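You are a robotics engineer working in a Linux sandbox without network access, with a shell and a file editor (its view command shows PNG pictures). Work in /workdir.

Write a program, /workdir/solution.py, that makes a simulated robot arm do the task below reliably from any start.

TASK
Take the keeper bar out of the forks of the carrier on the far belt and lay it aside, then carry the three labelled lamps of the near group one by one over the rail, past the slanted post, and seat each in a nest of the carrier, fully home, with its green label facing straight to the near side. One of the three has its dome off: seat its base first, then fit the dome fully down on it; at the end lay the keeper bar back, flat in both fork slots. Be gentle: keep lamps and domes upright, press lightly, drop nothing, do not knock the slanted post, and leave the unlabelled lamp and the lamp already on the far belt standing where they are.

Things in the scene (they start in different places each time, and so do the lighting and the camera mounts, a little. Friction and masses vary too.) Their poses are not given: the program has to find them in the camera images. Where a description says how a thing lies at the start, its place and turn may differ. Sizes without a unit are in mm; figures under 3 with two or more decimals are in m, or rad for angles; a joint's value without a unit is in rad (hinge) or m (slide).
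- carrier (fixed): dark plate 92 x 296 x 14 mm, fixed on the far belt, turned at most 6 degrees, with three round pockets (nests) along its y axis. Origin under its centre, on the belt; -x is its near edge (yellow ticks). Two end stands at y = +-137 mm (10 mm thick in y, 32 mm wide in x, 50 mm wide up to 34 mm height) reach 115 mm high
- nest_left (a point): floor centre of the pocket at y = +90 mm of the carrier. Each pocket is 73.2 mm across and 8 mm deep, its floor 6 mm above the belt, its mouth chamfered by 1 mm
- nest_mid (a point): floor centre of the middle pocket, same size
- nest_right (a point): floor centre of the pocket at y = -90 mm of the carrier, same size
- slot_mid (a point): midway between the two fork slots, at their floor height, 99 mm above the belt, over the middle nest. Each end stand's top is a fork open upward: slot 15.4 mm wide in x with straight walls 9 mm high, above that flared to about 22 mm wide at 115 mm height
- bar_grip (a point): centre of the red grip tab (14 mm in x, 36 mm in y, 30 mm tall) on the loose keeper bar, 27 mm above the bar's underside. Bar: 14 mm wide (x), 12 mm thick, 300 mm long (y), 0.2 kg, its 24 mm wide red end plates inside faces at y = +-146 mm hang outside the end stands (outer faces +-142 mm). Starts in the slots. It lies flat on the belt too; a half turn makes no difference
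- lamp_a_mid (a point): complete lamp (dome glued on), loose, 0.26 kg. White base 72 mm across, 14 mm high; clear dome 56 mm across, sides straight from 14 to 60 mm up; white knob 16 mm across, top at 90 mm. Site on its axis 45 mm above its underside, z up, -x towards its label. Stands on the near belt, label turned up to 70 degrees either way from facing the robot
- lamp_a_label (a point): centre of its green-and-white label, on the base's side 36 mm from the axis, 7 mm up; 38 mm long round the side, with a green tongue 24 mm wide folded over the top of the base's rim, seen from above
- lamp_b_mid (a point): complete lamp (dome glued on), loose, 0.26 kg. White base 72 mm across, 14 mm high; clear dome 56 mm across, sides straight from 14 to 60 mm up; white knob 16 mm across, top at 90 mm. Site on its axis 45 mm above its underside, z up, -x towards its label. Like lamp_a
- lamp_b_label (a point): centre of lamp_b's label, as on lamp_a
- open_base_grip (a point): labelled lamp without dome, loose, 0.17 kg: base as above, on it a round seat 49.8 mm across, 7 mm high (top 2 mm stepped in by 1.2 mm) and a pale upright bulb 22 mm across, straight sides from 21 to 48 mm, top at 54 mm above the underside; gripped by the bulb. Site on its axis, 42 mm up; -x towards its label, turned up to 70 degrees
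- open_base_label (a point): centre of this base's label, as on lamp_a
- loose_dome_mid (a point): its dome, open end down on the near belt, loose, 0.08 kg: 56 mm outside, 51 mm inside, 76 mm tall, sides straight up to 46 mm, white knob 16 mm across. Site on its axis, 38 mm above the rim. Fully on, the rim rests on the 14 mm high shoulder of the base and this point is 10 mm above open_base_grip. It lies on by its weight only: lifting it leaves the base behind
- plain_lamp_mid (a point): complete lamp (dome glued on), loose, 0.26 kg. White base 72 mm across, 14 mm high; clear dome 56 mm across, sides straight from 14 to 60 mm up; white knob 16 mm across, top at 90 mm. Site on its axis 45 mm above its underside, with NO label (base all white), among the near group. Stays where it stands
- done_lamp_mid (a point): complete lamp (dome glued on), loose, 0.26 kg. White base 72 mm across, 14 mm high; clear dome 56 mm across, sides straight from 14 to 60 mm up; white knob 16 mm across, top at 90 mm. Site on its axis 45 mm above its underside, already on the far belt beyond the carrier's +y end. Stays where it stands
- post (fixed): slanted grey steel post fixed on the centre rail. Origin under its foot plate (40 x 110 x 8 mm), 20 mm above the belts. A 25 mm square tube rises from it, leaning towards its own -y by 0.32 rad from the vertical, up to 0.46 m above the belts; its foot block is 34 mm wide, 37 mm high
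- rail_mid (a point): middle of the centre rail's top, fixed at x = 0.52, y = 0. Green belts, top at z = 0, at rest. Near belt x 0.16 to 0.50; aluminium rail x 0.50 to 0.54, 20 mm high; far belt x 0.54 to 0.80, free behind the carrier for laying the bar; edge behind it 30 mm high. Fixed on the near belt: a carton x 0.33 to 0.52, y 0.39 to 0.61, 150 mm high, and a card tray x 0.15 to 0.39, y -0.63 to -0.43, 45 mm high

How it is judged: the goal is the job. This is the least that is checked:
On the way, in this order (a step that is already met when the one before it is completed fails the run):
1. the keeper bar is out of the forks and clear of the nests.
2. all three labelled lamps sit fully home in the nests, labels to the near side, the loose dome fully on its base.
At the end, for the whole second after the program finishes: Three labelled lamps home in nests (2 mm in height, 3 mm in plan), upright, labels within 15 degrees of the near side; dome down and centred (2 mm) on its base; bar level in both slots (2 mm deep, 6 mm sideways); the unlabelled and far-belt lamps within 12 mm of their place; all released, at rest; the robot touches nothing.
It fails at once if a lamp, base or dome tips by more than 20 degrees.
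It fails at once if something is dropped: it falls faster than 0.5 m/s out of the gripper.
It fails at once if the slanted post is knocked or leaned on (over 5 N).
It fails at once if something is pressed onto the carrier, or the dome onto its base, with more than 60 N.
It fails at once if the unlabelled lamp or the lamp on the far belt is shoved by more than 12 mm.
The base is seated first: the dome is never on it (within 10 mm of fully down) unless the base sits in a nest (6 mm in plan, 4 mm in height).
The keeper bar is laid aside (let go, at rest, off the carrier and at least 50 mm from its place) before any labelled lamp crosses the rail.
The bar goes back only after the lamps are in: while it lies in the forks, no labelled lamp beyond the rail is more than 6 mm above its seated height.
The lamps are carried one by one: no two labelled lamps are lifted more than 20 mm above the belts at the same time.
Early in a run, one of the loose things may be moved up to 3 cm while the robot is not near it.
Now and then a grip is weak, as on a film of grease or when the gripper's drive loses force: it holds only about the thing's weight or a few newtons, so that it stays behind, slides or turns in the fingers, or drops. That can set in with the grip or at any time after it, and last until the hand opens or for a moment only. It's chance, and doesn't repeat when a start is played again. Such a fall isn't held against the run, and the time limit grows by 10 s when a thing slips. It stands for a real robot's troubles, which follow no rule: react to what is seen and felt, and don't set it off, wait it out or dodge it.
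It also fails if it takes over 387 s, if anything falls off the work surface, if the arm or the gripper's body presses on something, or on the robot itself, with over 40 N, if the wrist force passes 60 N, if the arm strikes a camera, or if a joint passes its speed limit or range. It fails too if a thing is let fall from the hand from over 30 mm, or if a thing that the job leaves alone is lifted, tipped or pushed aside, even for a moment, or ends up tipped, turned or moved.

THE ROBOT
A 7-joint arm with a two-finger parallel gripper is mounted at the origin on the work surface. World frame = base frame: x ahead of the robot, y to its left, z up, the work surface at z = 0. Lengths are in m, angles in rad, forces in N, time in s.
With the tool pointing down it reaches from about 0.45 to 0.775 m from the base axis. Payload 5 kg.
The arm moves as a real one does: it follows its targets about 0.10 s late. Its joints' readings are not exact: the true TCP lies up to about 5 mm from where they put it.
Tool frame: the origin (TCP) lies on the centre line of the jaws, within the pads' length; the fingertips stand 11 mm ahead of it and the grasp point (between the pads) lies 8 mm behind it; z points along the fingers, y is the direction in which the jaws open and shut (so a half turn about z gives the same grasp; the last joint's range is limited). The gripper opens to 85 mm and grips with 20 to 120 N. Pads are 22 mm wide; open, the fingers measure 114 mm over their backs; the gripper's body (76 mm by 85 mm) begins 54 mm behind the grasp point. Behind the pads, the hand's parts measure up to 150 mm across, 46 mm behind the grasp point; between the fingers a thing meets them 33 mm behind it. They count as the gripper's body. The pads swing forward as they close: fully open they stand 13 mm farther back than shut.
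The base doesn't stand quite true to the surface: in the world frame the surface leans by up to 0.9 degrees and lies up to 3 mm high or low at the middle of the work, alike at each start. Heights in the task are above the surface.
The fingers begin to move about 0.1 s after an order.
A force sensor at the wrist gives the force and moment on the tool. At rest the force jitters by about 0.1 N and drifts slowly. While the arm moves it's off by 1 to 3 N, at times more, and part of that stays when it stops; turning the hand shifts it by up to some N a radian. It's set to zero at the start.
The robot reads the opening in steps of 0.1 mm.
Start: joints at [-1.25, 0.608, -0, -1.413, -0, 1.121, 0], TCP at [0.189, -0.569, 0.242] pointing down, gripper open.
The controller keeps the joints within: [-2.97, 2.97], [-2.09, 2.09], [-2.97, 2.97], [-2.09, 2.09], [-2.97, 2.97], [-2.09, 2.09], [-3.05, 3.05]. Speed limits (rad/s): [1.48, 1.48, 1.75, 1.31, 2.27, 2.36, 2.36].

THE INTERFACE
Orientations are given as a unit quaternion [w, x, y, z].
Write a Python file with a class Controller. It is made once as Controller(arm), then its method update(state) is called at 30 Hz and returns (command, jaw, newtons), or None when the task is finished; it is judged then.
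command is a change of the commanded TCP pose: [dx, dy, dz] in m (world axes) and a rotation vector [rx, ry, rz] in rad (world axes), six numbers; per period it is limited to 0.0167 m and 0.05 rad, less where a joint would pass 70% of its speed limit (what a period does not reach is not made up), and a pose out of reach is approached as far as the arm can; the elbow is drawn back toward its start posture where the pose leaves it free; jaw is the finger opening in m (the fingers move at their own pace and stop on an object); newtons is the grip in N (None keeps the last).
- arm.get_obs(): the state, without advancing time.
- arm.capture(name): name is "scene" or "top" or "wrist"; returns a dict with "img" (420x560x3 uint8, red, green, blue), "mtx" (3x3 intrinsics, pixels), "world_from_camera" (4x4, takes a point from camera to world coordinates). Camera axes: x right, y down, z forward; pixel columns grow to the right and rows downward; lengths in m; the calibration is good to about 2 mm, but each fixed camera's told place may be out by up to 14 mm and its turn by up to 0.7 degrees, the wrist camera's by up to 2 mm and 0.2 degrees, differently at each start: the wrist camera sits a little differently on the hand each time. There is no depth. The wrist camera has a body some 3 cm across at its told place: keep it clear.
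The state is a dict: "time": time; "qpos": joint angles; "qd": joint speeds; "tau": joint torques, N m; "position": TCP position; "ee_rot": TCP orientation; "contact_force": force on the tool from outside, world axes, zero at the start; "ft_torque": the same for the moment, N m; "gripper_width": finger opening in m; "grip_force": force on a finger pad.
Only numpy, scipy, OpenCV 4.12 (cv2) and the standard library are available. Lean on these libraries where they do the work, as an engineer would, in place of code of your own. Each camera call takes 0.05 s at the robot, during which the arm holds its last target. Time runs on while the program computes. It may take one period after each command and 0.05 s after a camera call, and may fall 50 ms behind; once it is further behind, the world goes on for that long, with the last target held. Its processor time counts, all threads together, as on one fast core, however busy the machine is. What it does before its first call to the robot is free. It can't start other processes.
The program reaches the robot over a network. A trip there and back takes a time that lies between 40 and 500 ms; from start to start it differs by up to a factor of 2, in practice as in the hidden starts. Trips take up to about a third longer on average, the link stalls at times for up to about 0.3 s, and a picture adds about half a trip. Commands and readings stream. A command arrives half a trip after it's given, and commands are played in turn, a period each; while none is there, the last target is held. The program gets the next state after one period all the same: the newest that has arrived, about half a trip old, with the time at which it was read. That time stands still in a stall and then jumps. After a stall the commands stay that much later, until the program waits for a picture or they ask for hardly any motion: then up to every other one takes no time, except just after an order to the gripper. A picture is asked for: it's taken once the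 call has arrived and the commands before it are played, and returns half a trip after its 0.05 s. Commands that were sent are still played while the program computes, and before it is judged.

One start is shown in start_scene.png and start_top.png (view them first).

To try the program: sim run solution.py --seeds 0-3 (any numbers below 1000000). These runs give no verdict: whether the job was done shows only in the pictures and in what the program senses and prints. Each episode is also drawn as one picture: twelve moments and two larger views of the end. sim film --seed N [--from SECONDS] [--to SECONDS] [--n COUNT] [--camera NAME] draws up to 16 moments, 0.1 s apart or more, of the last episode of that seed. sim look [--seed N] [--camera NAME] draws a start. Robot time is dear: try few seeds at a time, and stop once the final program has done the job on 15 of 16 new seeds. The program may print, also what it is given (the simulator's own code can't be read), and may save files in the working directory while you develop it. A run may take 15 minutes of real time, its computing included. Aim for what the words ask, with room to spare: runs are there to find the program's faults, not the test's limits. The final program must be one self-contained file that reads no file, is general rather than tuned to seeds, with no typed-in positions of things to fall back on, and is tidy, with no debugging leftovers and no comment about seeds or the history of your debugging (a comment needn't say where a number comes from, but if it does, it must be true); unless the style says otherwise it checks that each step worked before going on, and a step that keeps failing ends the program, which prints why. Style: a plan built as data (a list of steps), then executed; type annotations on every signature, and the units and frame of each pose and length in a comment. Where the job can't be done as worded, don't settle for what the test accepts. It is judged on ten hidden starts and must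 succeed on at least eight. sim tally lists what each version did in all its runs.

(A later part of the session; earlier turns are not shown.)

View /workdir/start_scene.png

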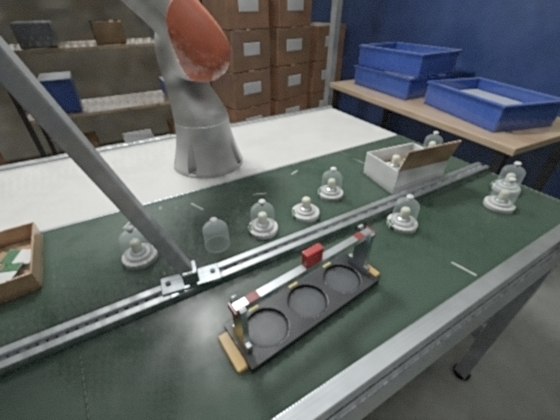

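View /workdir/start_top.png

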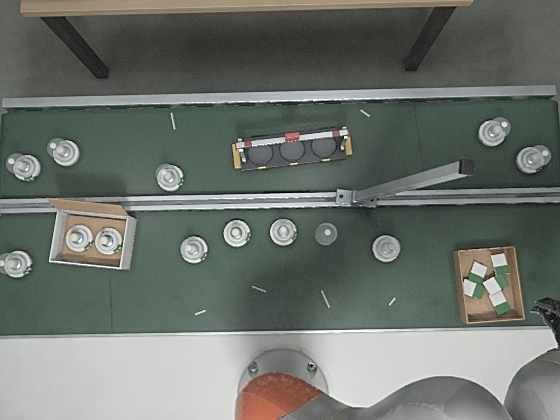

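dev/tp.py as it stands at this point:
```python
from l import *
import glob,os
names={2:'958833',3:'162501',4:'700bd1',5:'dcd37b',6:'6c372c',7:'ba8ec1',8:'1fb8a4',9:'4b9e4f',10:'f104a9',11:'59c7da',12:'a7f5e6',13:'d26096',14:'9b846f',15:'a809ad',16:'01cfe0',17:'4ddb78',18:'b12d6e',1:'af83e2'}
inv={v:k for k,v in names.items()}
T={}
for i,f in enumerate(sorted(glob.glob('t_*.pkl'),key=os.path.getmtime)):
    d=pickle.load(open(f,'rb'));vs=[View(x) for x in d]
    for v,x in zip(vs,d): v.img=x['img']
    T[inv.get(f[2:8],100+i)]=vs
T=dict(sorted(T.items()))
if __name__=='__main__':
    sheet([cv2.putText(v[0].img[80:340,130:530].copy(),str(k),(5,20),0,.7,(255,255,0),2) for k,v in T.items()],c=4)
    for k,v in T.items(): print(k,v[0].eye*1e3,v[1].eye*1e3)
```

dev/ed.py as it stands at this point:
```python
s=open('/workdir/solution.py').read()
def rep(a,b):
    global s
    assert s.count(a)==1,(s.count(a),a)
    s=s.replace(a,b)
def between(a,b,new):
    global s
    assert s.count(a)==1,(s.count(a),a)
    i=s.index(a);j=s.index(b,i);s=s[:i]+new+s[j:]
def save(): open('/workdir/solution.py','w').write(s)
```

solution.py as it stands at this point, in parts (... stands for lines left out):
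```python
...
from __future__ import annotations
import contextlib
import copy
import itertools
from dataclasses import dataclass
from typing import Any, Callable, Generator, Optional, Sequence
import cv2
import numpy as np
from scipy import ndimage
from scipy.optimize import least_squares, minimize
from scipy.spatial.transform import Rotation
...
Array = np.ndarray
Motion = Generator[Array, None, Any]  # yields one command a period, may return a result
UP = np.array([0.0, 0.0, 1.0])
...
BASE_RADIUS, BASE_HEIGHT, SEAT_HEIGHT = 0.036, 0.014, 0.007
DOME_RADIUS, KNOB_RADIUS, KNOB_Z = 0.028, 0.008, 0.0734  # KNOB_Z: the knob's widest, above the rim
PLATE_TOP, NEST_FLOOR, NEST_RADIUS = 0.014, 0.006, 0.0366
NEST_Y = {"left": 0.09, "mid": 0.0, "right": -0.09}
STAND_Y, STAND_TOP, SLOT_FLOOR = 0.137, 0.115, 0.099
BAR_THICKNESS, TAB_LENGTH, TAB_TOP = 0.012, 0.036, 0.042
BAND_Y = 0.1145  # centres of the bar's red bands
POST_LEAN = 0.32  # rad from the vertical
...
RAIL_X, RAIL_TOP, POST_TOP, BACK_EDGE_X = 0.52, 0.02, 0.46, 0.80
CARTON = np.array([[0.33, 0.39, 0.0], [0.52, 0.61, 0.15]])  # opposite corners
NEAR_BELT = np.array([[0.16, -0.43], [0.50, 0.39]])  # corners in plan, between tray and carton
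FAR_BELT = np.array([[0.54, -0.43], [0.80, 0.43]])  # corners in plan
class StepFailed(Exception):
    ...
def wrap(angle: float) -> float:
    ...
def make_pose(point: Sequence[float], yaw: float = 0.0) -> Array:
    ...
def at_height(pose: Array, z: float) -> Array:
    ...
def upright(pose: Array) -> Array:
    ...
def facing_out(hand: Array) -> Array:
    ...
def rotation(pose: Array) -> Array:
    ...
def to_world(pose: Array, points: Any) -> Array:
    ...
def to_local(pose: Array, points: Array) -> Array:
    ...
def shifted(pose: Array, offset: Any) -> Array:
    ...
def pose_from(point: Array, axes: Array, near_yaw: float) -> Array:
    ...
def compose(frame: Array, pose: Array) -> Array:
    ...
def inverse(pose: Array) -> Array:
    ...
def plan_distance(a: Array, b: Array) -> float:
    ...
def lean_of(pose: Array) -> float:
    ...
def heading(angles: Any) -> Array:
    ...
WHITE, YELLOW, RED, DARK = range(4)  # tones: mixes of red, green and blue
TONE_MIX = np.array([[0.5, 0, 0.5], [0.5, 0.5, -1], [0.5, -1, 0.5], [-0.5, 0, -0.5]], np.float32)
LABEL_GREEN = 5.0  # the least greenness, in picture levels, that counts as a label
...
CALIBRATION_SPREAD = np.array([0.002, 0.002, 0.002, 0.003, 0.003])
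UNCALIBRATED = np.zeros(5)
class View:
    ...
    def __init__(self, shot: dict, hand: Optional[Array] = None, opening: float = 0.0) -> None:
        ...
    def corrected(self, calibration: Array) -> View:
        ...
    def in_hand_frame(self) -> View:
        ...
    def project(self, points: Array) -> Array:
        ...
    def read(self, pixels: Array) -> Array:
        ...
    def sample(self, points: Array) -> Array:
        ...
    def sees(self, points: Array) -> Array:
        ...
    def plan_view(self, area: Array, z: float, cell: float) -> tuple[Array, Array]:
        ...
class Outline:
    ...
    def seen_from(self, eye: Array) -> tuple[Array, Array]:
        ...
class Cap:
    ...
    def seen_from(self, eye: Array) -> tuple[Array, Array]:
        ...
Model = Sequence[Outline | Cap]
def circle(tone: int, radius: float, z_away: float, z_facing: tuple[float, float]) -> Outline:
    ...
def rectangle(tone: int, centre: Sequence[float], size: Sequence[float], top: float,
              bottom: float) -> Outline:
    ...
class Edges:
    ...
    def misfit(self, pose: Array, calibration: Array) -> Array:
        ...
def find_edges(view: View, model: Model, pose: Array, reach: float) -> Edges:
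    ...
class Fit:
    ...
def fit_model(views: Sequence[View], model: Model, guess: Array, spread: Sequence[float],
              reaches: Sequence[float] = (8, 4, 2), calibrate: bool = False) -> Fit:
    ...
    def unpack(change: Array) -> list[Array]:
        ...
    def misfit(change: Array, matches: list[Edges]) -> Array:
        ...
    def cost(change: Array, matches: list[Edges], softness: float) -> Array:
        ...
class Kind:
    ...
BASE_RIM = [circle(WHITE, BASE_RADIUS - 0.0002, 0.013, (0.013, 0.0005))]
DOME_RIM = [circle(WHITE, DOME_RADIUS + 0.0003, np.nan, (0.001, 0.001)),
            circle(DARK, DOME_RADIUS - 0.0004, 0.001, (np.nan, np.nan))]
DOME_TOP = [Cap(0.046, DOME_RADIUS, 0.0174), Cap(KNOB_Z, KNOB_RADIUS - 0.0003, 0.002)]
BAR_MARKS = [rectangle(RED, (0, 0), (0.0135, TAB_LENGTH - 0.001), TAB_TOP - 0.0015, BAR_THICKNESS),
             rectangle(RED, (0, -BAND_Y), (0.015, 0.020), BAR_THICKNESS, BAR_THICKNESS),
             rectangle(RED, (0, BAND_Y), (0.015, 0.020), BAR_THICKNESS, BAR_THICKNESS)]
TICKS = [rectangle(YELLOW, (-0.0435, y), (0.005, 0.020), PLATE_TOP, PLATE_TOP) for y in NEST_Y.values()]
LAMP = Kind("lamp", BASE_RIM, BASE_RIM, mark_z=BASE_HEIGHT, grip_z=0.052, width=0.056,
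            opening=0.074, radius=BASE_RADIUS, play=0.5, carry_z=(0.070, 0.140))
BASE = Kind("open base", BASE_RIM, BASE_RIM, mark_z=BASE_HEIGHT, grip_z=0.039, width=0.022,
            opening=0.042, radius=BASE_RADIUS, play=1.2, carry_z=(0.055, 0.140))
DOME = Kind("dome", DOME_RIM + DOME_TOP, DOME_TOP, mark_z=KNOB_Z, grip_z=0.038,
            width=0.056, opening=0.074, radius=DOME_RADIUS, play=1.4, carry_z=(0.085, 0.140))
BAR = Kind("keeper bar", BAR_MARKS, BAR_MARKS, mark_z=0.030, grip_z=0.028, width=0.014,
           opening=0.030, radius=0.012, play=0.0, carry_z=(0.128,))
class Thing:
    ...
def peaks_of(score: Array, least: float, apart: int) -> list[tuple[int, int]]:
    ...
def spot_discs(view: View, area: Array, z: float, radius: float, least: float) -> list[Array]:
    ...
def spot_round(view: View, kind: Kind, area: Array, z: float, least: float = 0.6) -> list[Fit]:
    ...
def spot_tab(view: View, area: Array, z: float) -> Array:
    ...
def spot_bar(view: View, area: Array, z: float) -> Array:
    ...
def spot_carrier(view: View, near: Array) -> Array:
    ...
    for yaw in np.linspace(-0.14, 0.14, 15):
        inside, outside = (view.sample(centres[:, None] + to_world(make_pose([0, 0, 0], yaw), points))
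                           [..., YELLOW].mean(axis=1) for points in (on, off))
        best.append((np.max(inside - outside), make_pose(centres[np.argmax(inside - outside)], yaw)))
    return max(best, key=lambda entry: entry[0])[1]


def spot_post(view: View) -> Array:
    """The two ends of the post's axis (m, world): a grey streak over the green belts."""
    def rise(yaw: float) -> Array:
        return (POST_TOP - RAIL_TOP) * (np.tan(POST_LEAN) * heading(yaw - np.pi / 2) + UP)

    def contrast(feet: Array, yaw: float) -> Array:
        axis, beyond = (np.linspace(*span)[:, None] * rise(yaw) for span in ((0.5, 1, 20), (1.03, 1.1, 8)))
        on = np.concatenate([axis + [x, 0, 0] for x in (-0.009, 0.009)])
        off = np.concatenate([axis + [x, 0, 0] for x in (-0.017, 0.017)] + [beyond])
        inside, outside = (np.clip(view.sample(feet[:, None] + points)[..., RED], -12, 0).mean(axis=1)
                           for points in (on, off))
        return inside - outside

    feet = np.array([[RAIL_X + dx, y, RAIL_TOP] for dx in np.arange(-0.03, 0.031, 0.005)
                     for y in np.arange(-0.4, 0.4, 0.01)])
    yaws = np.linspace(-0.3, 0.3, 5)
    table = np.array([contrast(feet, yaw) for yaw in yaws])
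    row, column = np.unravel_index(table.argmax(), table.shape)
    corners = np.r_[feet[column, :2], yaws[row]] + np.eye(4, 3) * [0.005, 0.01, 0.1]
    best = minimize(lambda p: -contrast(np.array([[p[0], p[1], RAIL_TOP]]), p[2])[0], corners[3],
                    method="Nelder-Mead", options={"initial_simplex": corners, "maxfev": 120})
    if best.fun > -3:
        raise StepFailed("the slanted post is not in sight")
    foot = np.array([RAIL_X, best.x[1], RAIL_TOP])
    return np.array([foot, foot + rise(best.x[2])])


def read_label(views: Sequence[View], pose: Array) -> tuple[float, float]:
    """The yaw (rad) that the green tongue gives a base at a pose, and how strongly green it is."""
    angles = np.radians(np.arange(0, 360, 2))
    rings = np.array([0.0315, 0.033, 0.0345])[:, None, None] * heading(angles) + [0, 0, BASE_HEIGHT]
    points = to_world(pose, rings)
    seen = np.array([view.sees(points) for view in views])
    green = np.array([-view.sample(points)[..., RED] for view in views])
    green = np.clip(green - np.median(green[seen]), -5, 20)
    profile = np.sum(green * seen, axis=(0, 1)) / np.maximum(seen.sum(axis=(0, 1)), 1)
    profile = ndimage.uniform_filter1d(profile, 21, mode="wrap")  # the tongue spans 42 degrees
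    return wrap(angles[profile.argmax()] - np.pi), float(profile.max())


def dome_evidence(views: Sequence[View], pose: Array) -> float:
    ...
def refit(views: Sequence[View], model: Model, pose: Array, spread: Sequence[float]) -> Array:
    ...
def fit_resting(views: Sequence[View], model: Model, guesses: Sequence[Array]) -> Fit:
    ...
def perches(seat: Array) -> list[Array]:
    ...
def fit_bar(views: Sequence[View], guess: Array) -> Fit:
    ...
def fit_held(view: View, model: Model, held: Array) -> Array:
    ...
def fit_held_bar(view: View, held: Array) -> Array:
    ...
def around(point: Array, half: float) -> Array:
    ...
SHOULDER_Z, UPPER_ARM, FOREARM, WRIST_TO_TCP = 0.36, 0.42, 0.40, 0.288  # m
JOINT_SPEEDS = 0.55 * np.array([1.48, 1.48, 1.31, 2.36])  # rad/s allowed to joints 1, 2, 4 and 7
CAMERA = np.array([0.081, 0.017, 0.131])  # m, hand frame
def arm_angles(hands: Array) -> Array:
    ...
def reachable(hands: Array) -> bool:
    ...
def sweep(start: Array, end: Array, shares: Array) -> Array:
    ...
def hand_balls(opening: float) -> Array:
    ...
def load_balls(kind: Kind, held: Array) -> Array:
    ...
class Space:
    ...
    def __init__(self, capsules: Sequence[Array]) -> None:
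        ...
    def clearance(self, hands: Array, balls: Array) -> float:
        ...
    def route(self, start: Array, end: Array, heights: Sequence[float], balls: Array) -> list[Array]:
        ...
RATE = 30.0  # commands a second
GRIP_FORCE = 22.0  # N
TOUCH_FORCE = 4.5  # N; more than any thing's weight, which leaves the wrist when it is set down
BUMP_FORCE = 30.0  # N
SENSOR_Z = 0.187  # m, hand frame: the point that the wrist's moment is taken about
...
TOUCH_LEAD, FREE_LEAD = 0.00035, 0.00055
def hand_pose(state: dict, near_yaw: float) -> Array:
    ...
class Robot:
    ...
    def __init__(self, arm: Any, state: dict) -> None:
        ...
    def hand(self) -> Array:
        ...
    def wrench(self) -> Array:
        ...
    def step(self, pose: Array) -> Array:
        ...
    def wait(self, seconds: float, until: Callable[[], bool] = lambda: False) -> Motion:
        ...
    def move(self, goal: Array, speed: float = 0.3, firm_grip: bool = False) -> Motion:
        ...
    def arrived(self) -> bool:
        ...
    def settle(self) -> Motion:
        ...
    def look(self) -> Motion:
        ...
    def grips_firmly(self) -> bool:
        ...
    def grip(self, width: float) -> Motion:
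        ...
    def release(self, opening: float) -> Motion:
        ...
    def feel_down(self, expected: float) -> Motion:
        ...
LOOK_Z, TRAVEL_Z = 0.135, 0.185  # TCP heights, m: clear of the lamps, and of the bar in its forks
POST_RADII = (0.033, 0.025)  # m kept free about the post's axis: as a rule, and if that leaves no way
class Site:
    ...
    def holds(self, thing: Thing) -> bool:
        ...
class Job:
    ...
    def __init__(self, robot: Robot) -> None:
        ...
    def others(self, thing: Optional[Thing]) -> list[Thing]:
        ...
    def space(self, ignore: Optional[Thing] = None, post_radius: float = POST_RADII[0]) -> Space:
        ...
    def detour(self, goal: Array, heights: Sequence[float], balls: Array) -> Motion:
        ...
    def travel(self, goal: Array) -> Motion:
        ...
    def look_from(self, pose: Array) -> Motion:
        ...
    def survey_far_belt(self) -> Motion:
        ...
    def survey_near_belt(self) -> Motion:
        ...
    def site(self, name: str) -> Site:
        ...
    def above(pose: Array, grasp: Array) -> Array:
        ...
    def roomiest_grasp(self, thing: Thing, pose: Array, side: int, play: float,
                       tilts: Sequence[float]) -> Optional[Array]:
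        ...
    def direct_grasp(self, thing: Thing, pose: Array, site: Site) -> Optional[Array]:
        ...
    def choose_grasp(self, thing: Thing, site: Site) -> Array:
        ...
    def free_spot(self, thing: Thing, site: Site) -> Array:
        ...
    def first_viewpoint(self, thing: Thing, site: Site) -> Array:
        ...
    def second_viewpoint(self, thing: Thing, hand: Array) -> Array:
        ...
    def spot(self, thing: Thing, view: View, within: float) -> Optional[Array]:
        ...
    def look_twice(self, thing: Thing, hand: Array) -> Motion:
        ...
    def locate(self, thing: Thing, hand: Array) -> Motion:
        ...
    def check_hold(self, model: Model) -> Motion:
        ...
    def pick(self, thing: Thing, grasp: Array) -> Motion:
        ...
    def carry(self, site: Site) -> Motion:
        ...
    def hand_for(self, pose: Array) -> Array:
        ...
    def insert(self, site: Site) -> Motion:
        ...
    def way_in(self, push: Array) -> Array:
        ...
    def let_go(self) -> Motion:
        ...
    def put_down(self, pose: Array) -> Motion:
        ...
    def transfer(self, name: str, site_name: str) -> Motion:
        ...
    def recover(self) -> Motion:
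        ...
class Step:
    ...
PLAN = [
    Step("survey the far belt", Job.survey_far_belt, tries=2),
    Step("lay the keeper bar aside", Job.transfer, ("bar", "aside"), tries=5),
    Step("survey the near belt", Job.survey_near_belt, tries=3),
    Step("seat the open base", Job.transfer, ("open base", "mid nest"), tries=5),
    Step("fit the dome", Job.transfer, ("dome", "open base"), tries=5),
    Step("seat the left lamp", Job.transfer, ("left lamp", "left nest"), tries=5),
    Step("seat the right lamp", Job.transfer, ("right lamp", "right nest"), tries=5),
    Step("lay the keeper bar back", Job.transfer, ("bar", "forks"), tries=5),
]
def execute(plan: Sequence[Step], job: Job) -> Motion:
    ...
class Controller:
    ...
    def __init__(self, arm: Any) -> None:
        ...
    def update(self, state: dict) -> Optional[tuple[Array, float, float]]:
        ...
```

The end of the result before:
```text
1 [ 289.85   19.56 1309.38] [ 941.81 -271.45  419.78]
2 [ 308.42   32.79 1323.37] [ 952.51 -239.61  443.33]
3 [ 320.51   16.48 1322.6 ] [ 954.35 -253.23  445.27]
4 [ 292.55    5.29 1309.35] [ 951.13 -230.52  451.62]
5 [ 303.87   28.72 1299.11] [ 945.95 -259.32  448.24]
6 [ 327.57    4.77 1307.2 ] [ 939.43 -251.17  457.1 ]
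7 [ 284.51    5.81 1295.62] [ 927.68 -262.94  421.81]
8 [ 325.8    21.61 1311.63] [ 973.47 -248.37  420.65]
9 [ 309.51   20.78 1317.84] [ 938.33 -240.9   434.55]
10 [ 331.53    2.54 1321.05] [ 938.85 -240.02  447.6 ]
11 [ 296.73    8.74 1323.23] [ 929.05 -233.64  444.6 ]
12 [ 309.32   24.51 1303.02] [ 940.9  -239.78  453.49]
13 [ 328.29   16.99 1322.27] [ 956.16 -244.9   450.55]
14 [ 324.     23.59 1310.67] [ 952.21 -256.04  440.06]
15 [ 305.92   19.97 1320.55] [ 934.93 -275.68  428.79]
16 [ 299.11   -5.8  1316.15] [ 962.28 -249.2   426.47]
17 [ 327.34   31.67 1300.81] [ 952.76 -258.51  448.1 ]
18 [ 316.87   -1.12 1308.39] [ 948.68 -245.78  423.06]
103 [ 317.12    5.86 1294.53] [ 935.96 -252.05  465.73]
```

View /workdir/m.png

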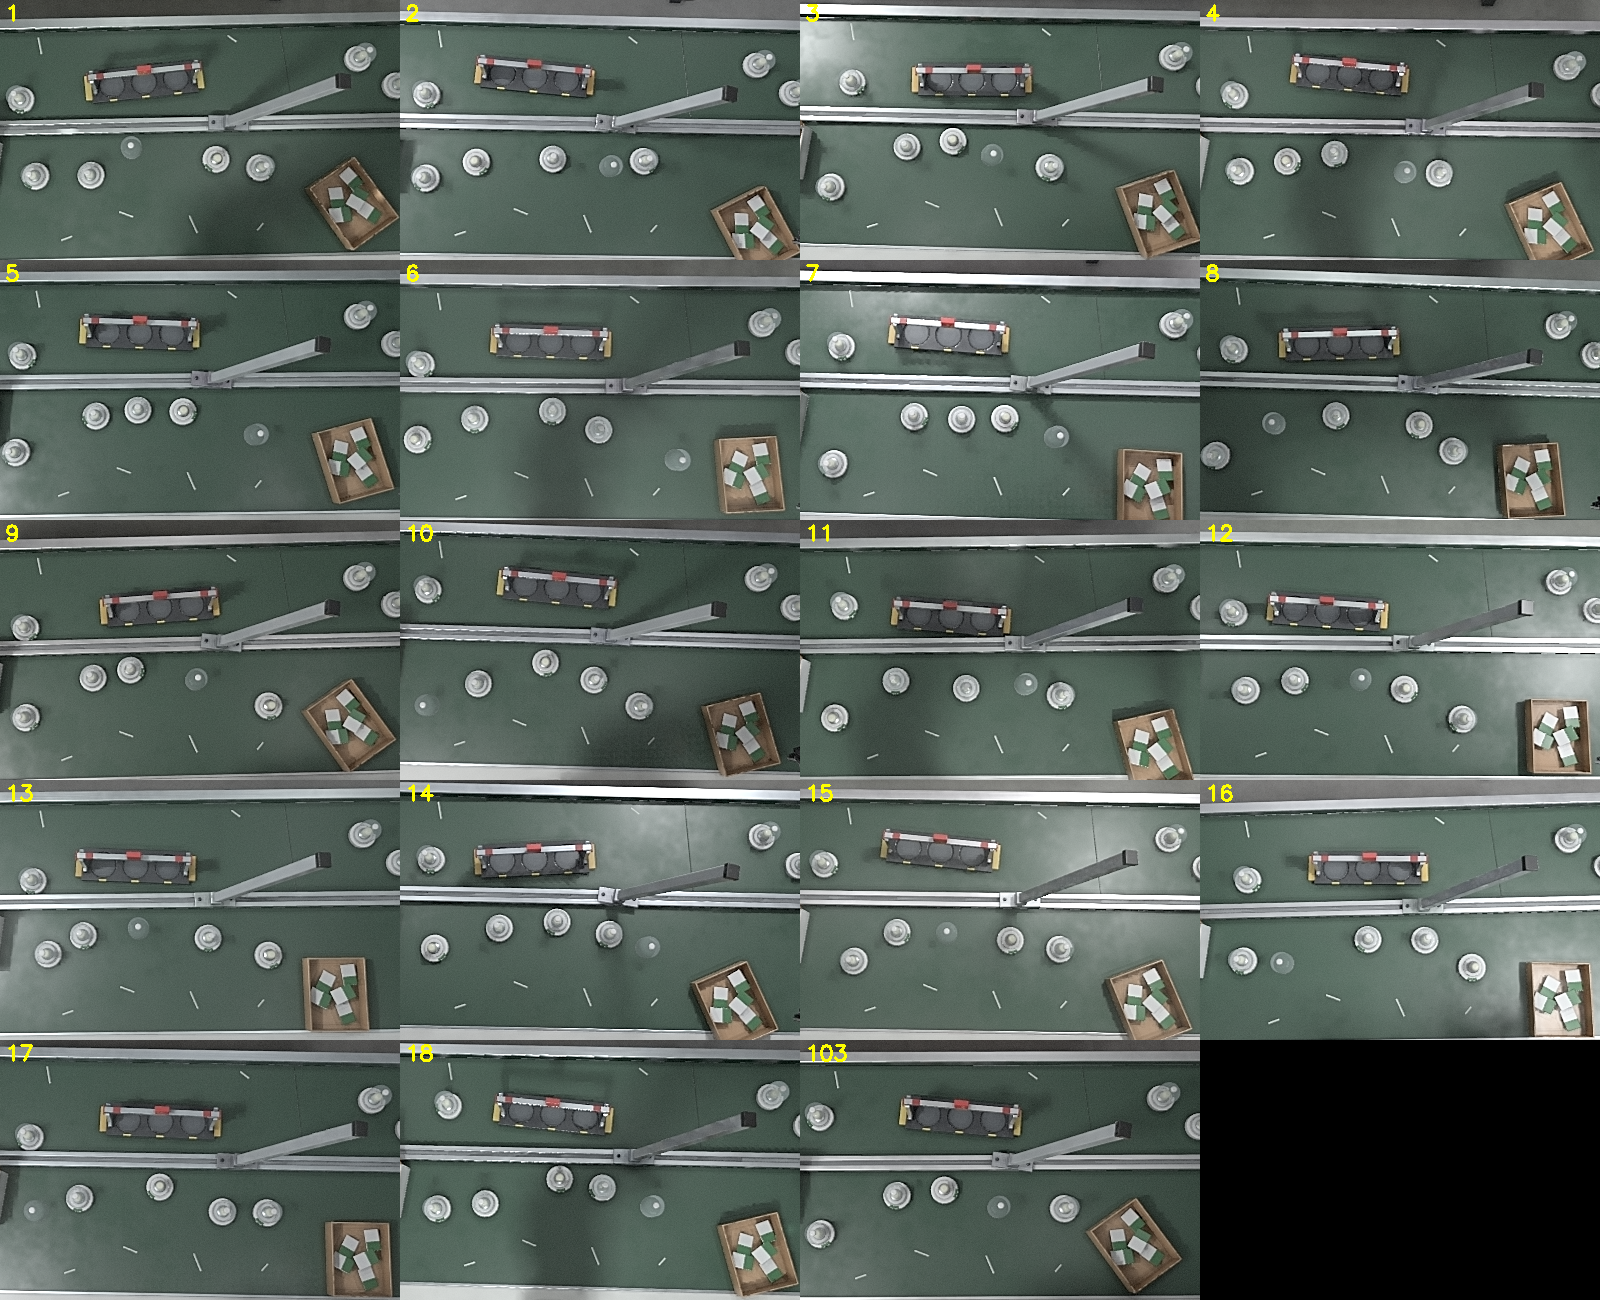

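```bash
cd /workdir/dev && cat > tq.py <<'E'
from tp import *
def spot_post2(view):
    def rise(yaw):
        return (POST_TOP - RAIL_TOP) * (np.tan(POST_LEAN) * heading(yaw - np.pi / 2) + UP)
    def contrast(feet, yaw):
        axis = np.linspace(0.4, 1, 16)[:, None] * rise(yaw)
        tip = rise(yaw) + np.linspace(-0.008, 0.008, 16)[:, None] * [1, 0, 0]
        edges = np.array([axis - [0.013, 0, 0], axis + [0.013, 0, 0], tip - [0,0.013,0]])
        across = np.array([[[-0.004, 0, 0]], [[0.004, 0, 0]], [[0, -0.006, 0]]])
        inside, outside = (view.sample(feet[:, None] + points.reshape(-1,3)).reshape(len(feet),3,16,4) for points in (edges - across, edges + across))
        grey = np.minimum(inside[..., RED],0) - outside[..., RED]
        step = np.clip(grey,-10,10) + np.minimum(np.abs(inside - outside)[..., WHITE],50)/ 5
        return np.median(step,axis=-1).min(axis=1)+0.5*step.mean(axis=(1,2))
    feet = np.array([[RAIL_X + dx, y, RAIL_TOP] for dx in np.arange(-0.03, 0.031, 0.005)
                     for y in np.arange(-0.4, 0.4, 0.008)])
    yaws = np.linspace(-0.3, 0.3, 9)
    table = np.array([contrast(feet, yaw) for yaw in yaws])
    row, column = np.unravel_index(table.argmax(), table.shape)
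    far=np.abs(feet[:,1]-feet[column,1])>.04
    corners = np.r_[feet[column, :2], yaws[row]] + np.eye(4, 3) * [0.005, 0.01, 0.1]
    best = minimize(lambda p: -contrast(np.array([[p[0], p[1], RAIL_TOP]]), p[2])[0], corners[3],
                    method="Nelder-Mead", options={"initial_simplex": corners, "maxfev": 120})
    foot=np.r_[best.x[:2],RAIL_TOP]
    return np.array([foot,foot+rise(best.x[2])]),best.x[2],table.max(),-best.fun,table[:,far].max()
ims=[]
for k,(v,s) in T.items():
    t=time.time();p,yaw,a,b,c=spot_post2(v);t=time.time()-t
    try: o=spot_post(v).ravel()*1e3
    except Exception as e: o=e
    print(k,p.ravel()*1e3,round(yaw,2),np.array([a,b,c,t]),o)
    im=v.img.copy();q=np.round(v.project(p)).astype(int);cv2.line(im,tuple(q[0]),tuple(q[1]),(255,0,0),1)
    ims.append(cv2.resize(im[130:230,310:510],None,fx=2,fy=2))
sheet(ims,c=4)
E
python3 tq.py
```

View /workdir/m.png

```text
1 [ 512.41 -192.64   20.    506.45 -338.33  460.  ] -0.04 [19.44 19.77 14.71  0.09] [ 520.   -202.38   20.    510.46 -347.88  460.  ]
2 [ 538.76 -189.09   20.    523.25 -334.08  460.  ] -0.11 [19.92 20.9  15.27  0.09] [ 520.   -195.44   20.    494.13 -338.94  460.  ]
3 [ 527.33 -225.41   20.    525.7  -371.21  460.  ] -0.01 [20.19 21.3  17.21  0.11] [ 520.   -226.94   20.    513.54 -372.61  460.  ]
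4 [ 507.81 -184.35   20.    503.5  -330.1   460.  ] -0.03 [16.65 17.83 12.25  0.1 ] [ 520.   -197.11   20.    501.29 -341.71  460.  ]
5 [ 516.98 -167.76   20.    505.07 -313.08  460.  ] -0.08 [18.02 18.35 17.45  0.1 ] [ 520.   -176.61   20.    500.72 -321.14  460.  ]
6 [505.39 367.47  20.   471.32 225.69 460.  ] -0.24 [15.29 15.5  15.1   0.1 ] [ 520.   -220.1    20.    516.38 -365.87  460.  ]
7 [ 527.51 -197.9    20.    514.54 -343.14  460.  ] -0.09 [20.74 21.46 17.29  0.11] [ 520.   -204.29   20.    499.86 -348.71  460.  ]
8 [ 524.76 -206.2    20.    515.39 -351.71  460.  ] -0.06 [17.53 17.76 13.    0.11] [ 520.   -216.87   20.    496.45 -360.76  460.  ]
9 [ 545.26 -192.58   20.    511.72 -334.48  460.  ] -0.23 [17.14 18.39 15.06  0.1 ] [ 520.   -200.71   20.    495.33 -344.42  460.  ]
10 [ 522.11 -171.34   20.    508.08 -316.47  460.  ] -0.1 [18.01 19.03 16.1   0.11] [ 520.   -184.09   20.    494.13 -327.58  460.  ]
11 [ 528.08 -254.13   20.    540.15 -399.44  460.  ] 0.08 [16.19 16.89 14.19  0.11] [ 520.   -192.93   20.    516.37 -338.7   460.  ]
12 [509.09  81.28  20.   449.13 -51.63 460.  ] -0.42 [15.43 16.76 14.54  0.11] [ 520.   -176.26   20.    510.49 -321.76  460.  ]
13 [ 538.31 -166.85   20.    537.25 -312.66  460.  ] -0.01 [19.59 20.98 13.92  0.11] [ 520.   -172.54   20.    516.36 -318.31  460.  ]
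14 [ 504.72   32.84   20.    459.39 -105.75  460.  ] -0.32 [16.01 17.99 13.59  0.12] [ 520.   -185.21   20.    493.18 -328.54  460.  ]
15 [ 522.1  -166.3    20.    530.13 -311.89  460.  ] 0.06 [17.51 18.44 15.77  0.1 ] [520.    59.53  20.   441.13 -63.11 460.  ]
16 [496.77  53.13  20.   443.28 -82.51 460.  ] -0.38 [16.73 19.11 16.12  0.11] [ 520.   -193.61   20.    520.47 -339.42  460.  ]
17 [ 507.67 -202.24   20.    507.25 -348.05  460.  ] -0.0 [16.84 18.42 13.79  0.1 ] [ 520.   -208.8    20.    516.41 -354.56  460.  ]
18 [ 521.74 -196.61   20.    523.34 -342.41  460.  ] 0.01 [14.69 16.65 14.66  0.11] [ 520.   -206.06   20.    518.05 -351.85  460.  ]
103 [ 545.81 -177.56   20.    504.07 -317.27  460.  ] -0.29 [15.63 16.63 13.85  0.11] [ 520.   -188.19   20.    484.21 -329.54  460.  ]
```

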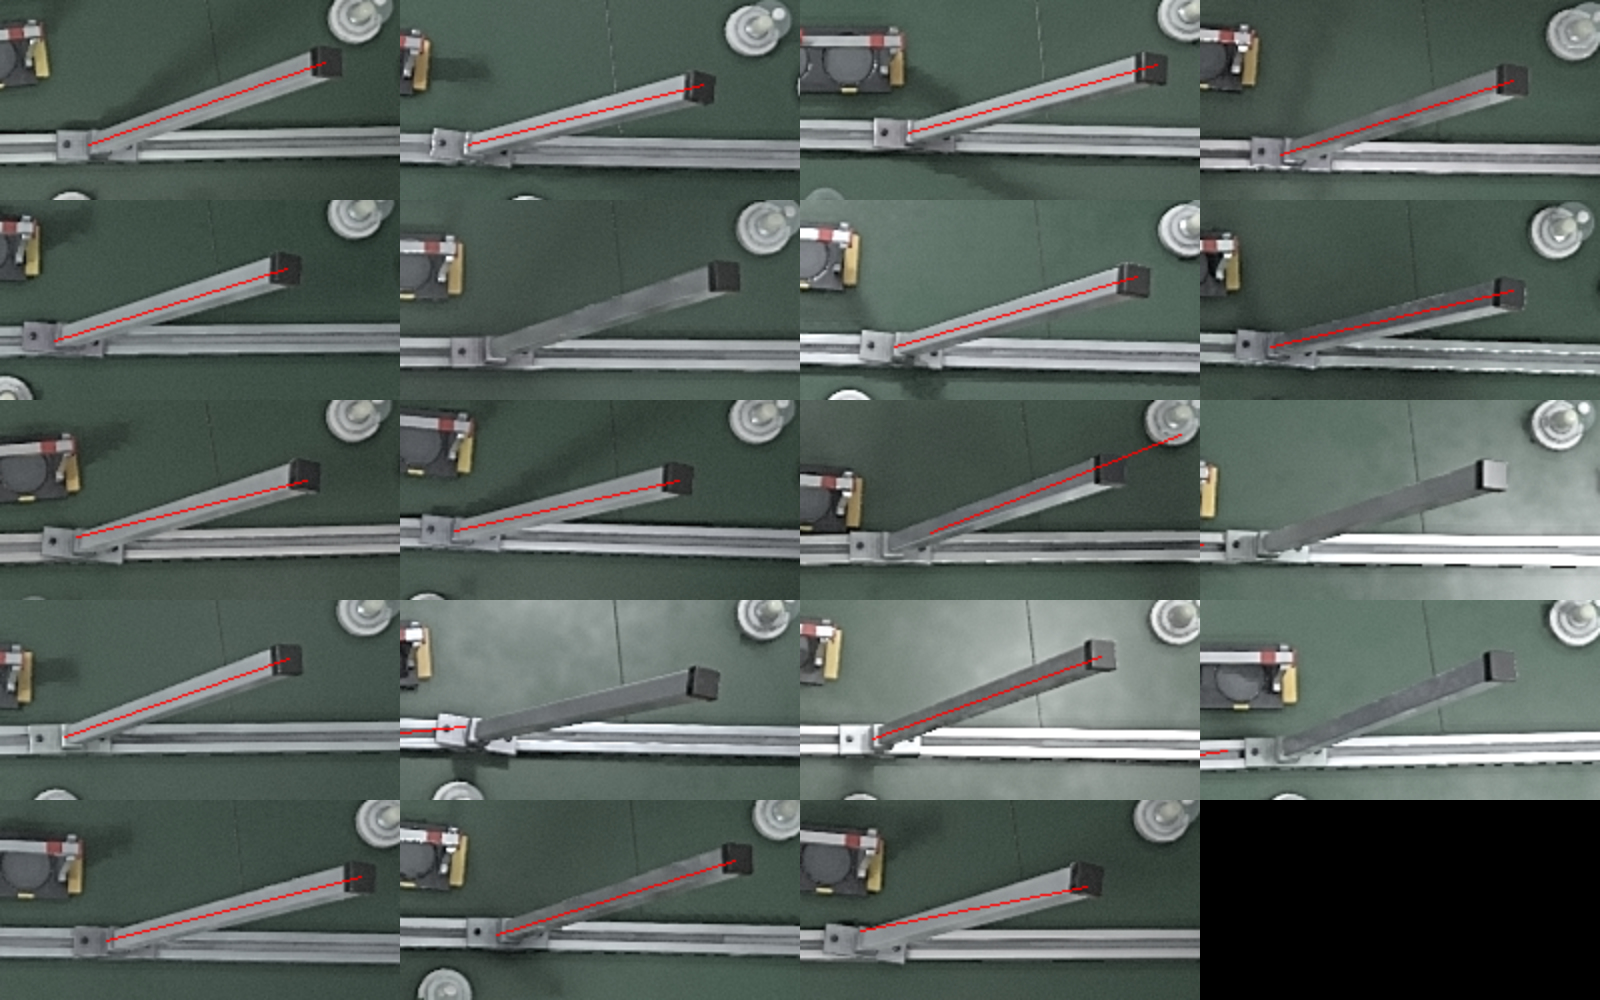

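```bash
cd /workdir/dev && python3 - <<'E'
from ed import *
between('def spot_post(view','def read_label','''def spot_post(view: View) -> Array:
    """The two ends of the post's axis (m, world): a grey streak that ends over the green far belt."""
    def rise(yaw: float) -> Array:
        return (POST_TOP - RAIL_TOP) * (np.tan(POST_LEAN) * heading(yaw - np.pi / 2) + UP)

    def greenness(points: Array) -> Array:
        return np.clip(-view.sample(points)[..., RED], 0, 8)

    def contrast(feet: Array, yaw: float) -> Array:
        axis, beyond = (feet[:, None] + np.linspace(*span, 16)[:, None] * rise(yaw)
                        for span in ((0.5, 1), (1.02, 1.06)))
        ground = view.eye + (axis - view.eye) * view.eye[2] / (view.eye[2] - axis[..., 2:])
        inside = (greenness(axis - [0.009, 0, 0]) + greenness(axis + [0.009, 0, 0])) / 2
        steps = [np.mean((greenness(outside) - inside) * (ground[..., 0] > RAIL_X + 0.045), axis=1)
                 for outside in (axis - [0.017, 0, 0], axis + [0.017, 0, 0], beyond)]
        return (np.min(steps, axis=0) + np.mean(steps, axis=0)) / 2

    feet = np.array([[RAIL_X + dx, y, RAIL_TOP] for dx in np.arange(-0.03, 0.031, 0.005)
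                     for y in np.arange(-0.4, 0.4, 0.01)])
    yaws = np.linspace(-0.24, 0.24, 7)
    table = np.array([contrast(feet, yaw) for yaw in yaws])
    row, column = np.unravel_index(table.argmax(), table.shape)
    corners = np.r_[feet[column, :2], yaws[row]] + np.eye(4, 3) * [0.005, 0.01, 0.05]
    best = minimize(lambda p: -contrast(np.array([[p[0], p[1], RAIL_TOP]]), p[2])[0], corners[3],
                    method="Nelder-Mead", options={"initial_simplex": corners, "maxfev": 120})
    DBG[:]=[best.x,-best.fun,table.max(),table[:,np.abs(feet[:,1]-feet[column,1])>.05].max(),table[:,np.abs(feet[:,1]-feet[column,1])>.12].max()]
    if best.fun > -2.5:
        raise StepFailed("the slanted post is not in sight")
    foot = np.array([RAIL_X, best.x[1], RAIL_TOP])
    return np.array([foot, foot + rise(best.x[2])])


DBG=[]
''')
save()
E
cat > tq.py <<'E'
from tp import *
ims=[]
for k,(v,s) in T.items():
    t=time.time();o=spot_post(v);t=time.time()-t
    print(k,o.ravel()*1e3,S.DBG[0]*[1e3,1e3,1],np.array(S.DBG[1:]+[t]))
    p=o+[S.DBG[0][0]-.52,0,0]
    im=v.img.copy();q=np.round(v.project(p)).astype(int);cv2.line(im,tuple(q[0]),tuple(q[1]),(255,0,0),1)
    ims.append(cv2.resize(im[130:230,310:510],None,fx=2,fy=2))
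sheet(ims,c=4)
E
python3 tq.py
```

View /workdir/m.png

```text
1 [ 520.   -202.36   20.    515.06 -348.09  460.  ] [ 514.33 -202.36   -0.03] [4.55 4.25 2.98 2.18 0.05]
2 [ 520.   -197.97   20.    501.63 -342.62  460.  ] [ 540.77 -197.97   -0.13] [5.37 5.21 2.7  2.11 0.04]
3 [ 520.   -228.96   20.    517.13 -374.74  460.  ] [ 527.41 -228.96   -0.02] [4.92 4.85 2.82 2.15 0.04]
4 [ 520.   -207.22   20.    509.24 -352.63  460.  ] [ 520.46 -207.22   -0.07] [5.1  4.59 2.59 2.03 0.05]
5 [ 520.   -184.8    20.    501.04 -329.38  460.  ] [ 526.25 -184.8    -0.13] [4.13 3.82 2.3  2.3  0.06]
6 [ 520.   -229.52   20.    521.86 -375.32  460.  ] [ 529.61 -229.52    0.01] [4.67 4.26 2.61 1.95 0.05]
7 [ 520.   -203.14   20.    505.39 -348.21  460.  ] [ 527.03 -203.14   -0.1 ] [6.21 5.53 3.58 1.98 0.04]
8 [ 520.   -211.48   20.    504.19 -356.43  460.  ] [ 527.6  -211.48   -0.11] [4.63 4.42 3.71 2.15 0.04]
9 [ 520.   -200.35   20.    495.17 -344.04  460.  ] [ 542.38 -200.35   -0.17] [4.61 4.27 2.34 2.3  0.06]
10 [ 520.   -194.59   20.    503.08 -339.42  460.  ] [ 531.09 -194.59   -0.12] [4.38 4.14 2.7  1.96 0.06]
11 [ 520.   -197.92   20.    507.42 -343.18  460.  ] [ 520.12 -197.92   -0.09] [4.42 4.21 2.6  2.09 0.06]
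12 [ 520.   -179.45   20.    506.66 -324.65  460.  ] [ 529.25 -179.45   -0.09] [4.59 4.23 2.64 2.38 0.05]
13 [ 520.   -174.5    20.    518.83 -320.31  460.  ] [ 540.   -174.5    -0.01] [5.   4.3  2.12 2.12 0.05]
14 [ 520.   -191.71   20.    491.48 -334.7   460.  ] [ 535.68 -191.71   -0.2 ] [4.29 4.08 2.95 2.18 0.05]
15 [ 520.   -177.27   20.    520.73 -323.08  460.  ] [ 533.21 -177.27    0.  ] [3.17 3.02 1.85 1.84 0.05]
16 [ 520.   -198.74   20.    516.78 -344.51  460.  ] [ 520.57 -198.74   -0.02] [5.6  5.08 2.87 2.28 0.05]
17 [ 520.   -237.1    20.    505.56 -382.2   460.  ] [ 526.56 -237.1    -0.1 ] [3.97 3.73 2.42 2.19 0.04]
18 [ 520.   -207.76   20.    520.03 -353.57  460.  ] [ 526.86 -207.76    0.  ] [5.51 4.71 3.23 1.97 0.04]
103 [ 520.   -186.23   20.    489.56 -328.83  460.  ] [ 541.04 -186.23   -0.21] [4.36 4.07 2.43 1.86 0.05]
```

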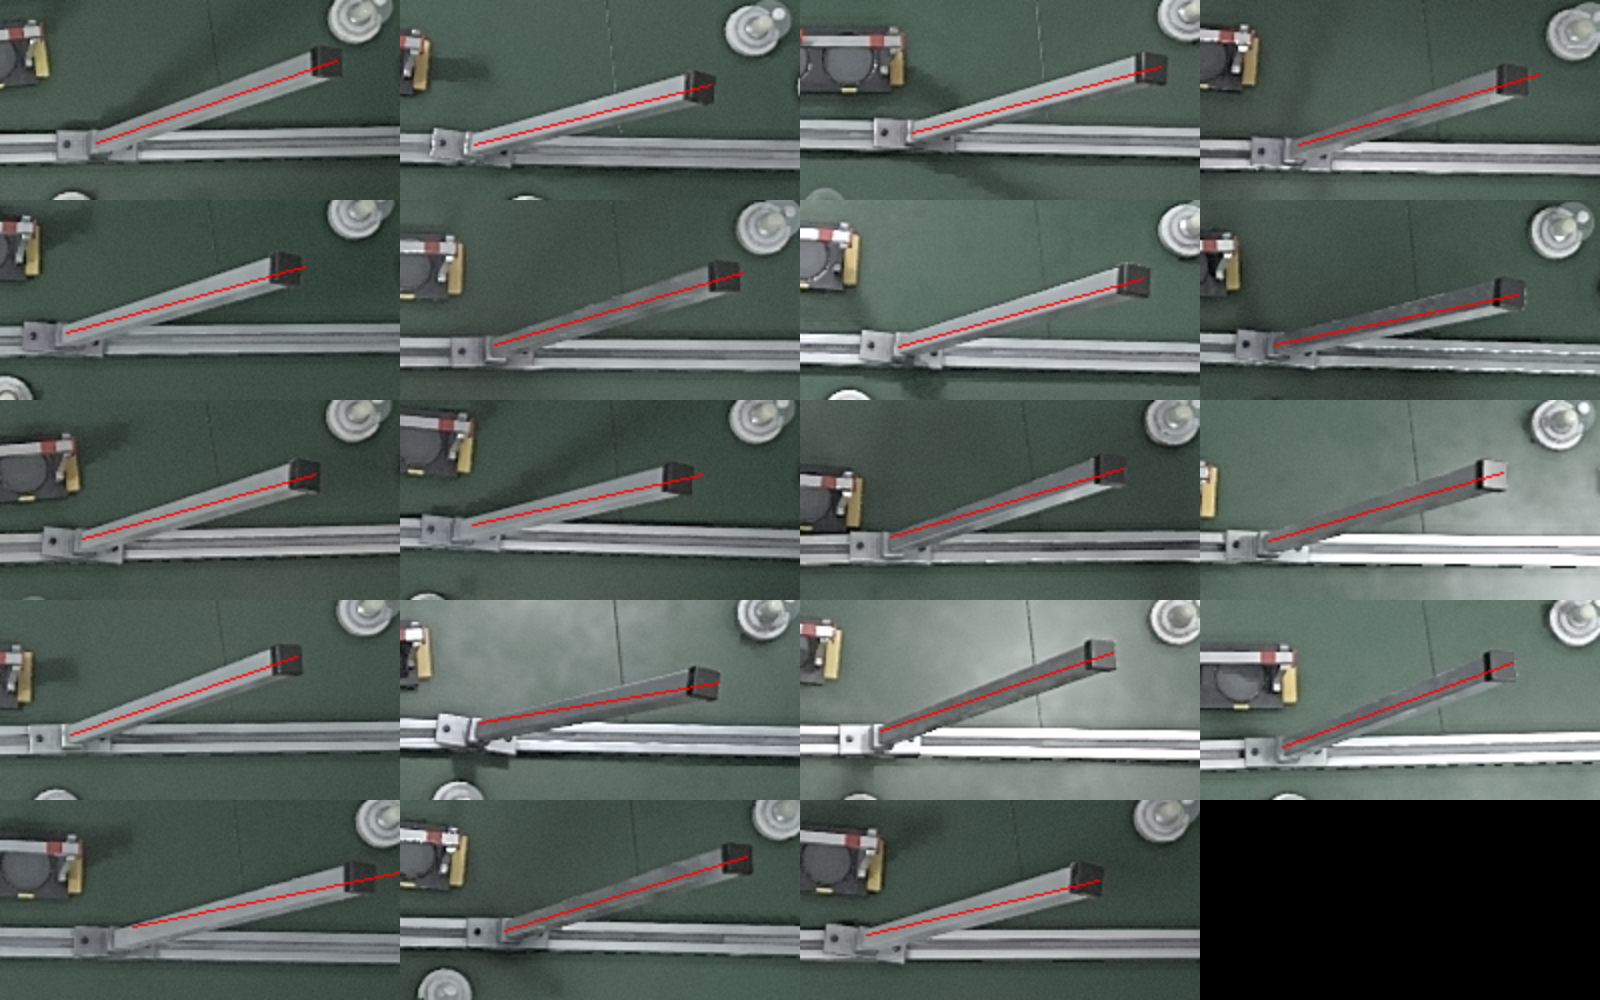

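```bash
cd /workdir/dev && python3 - <<'E'
from ed import *
between('        axis, beyond = (feet[:, None] + np.linspace(*span, 16)','        return (np.min(steps','''        shaft, tip = (feet[:, None] + np.linspace(low, 1, 16)[:, None] * rise(yaw) for low in (0.5, 0.94))
        steps = []
        for axis, outwards in ((shaft, [-0.017, 0, 0]), (shaft, [0.017, 0, 0]), (tip, 0.09 * rise(yaw))):
            inside = (greenness(axis - [0.009, 0, 0]) + greenness(axis + [0.009, 0, 0])) / 2
            steps.append(np.mean(greenness(axis + outwards) - inside, axis=1))
''')
save()
E
python3 tq.py
```

View /workdir/m.png

```text
1 [ 520.   -201.4    20.    516.87 -347.18  460.  ] [ 512.52 -201.4    -0.02] [4.96 4.88 2.01 1.97 0.07]
2 [ 520.   -193.12   20.    502.67 -337.9   460.  ] [ 538.35 -193.12   -0.12] [5.46 5.29 2.57 2.57 0.07]
3 [ 520.   -226.84   20.    516.16 -372.6   460.  ] [ 527.52 -226.84   -0.03] [5.17 5.04 2.15 2.15 0.07]
4 [ 520.   -192.17   20.    513.85 -337.86  460.  ] [ 511.79 -192.17   -0.04] [5.71 5.47 2.84 1.7  0.08]
5 [ 520.   -175.58   20.    503.92 -320.5   460.  ] [ 521.09 -175.58   -0.11] [4.56 4.1  2.36 2.36 0.08]
6 [ 520.   -219.05   20.    521.87 -364.85  460.  ] [ 526.09 -219.05    0.01] [4.98 4.44 2.59 1.83 0.08]
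7 [ 520.   -201.46   20.    505.96 -346.59  460.  ] [ 526.16 -201.46   -0.1 ] [6.44 5.83 2.94 2.57 0.07]
8 [ 520.   -211.52   20.    507.35 -356.78  460.  ] [ 524.99 -211.52   -0.09] [4.8  4.69 1.97 1.85 0.06]
9 [ 520.   -198.22   20.    494.29 -341.74  460.  ] [ 542.3  -198.22   -0.18] [4.83 4.54 2.68 2.68 0.07]
10 [ 520.   -179.18   20.    504.56 -324.17  460.  ] [ 526.1  -179.18   -0.11] [4.71 4.   2.39 1.96 0.07]
11 [ 520.   -196.84   20.    510.28 -342.33  460.  ] [ 517.43 -196.84   -0.07] [4.93 4.65 2.34 2.03 0.07]
12 [ 520.   -177.05   20.    508.34 -322.39  460.  ] [ 527.16 -177.05   -0.08] [4.81 4.61 2.51 2.51 0.07]
13 [ 520.   -171.43   20.    519.16 -317.24  460.  ] [ 538.83 -171.43   -0.01] [5.13 4.28 2.26 2.26 0.08]
14 [ 520.   -185.63   20.    492.97 -328.91  460.  ] [ 532.86 -185.63   -0.19] [4.59 4.27 2.15 2.14 0.08]
15 [ 520.   -177.22   20.    522.34 -323.01  460.  ] [ 531.92 -177.22    0.02] [3.26 3.08 1.9  1.9  0.07]
16 [ 520.   -193.63   20.    520.37 -339.45  460.  ] [ 515.81 -193.63    0.  ] [5.8  5.67 2.98 2.68 0.06]
17 [ 520.   -208.26   20.    519.87 -354.07  460.  ] [ 507.68 -208.26   -0.  ] [5.17 4.61 2.34 2.   0.06]
18 [ 520.   -207.42   20.    521.39 -353.22  460.  ] [ 525.66 -207.42    0.01] [5.62 5.32 2.77 2.22 0.07]
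103 [ 520.   -182.44   20.    493.89 -325.9   460.  ] [ 536.78 -182.44   -0.18] [4.54 4.25 2.48 2.31 0.08]
```

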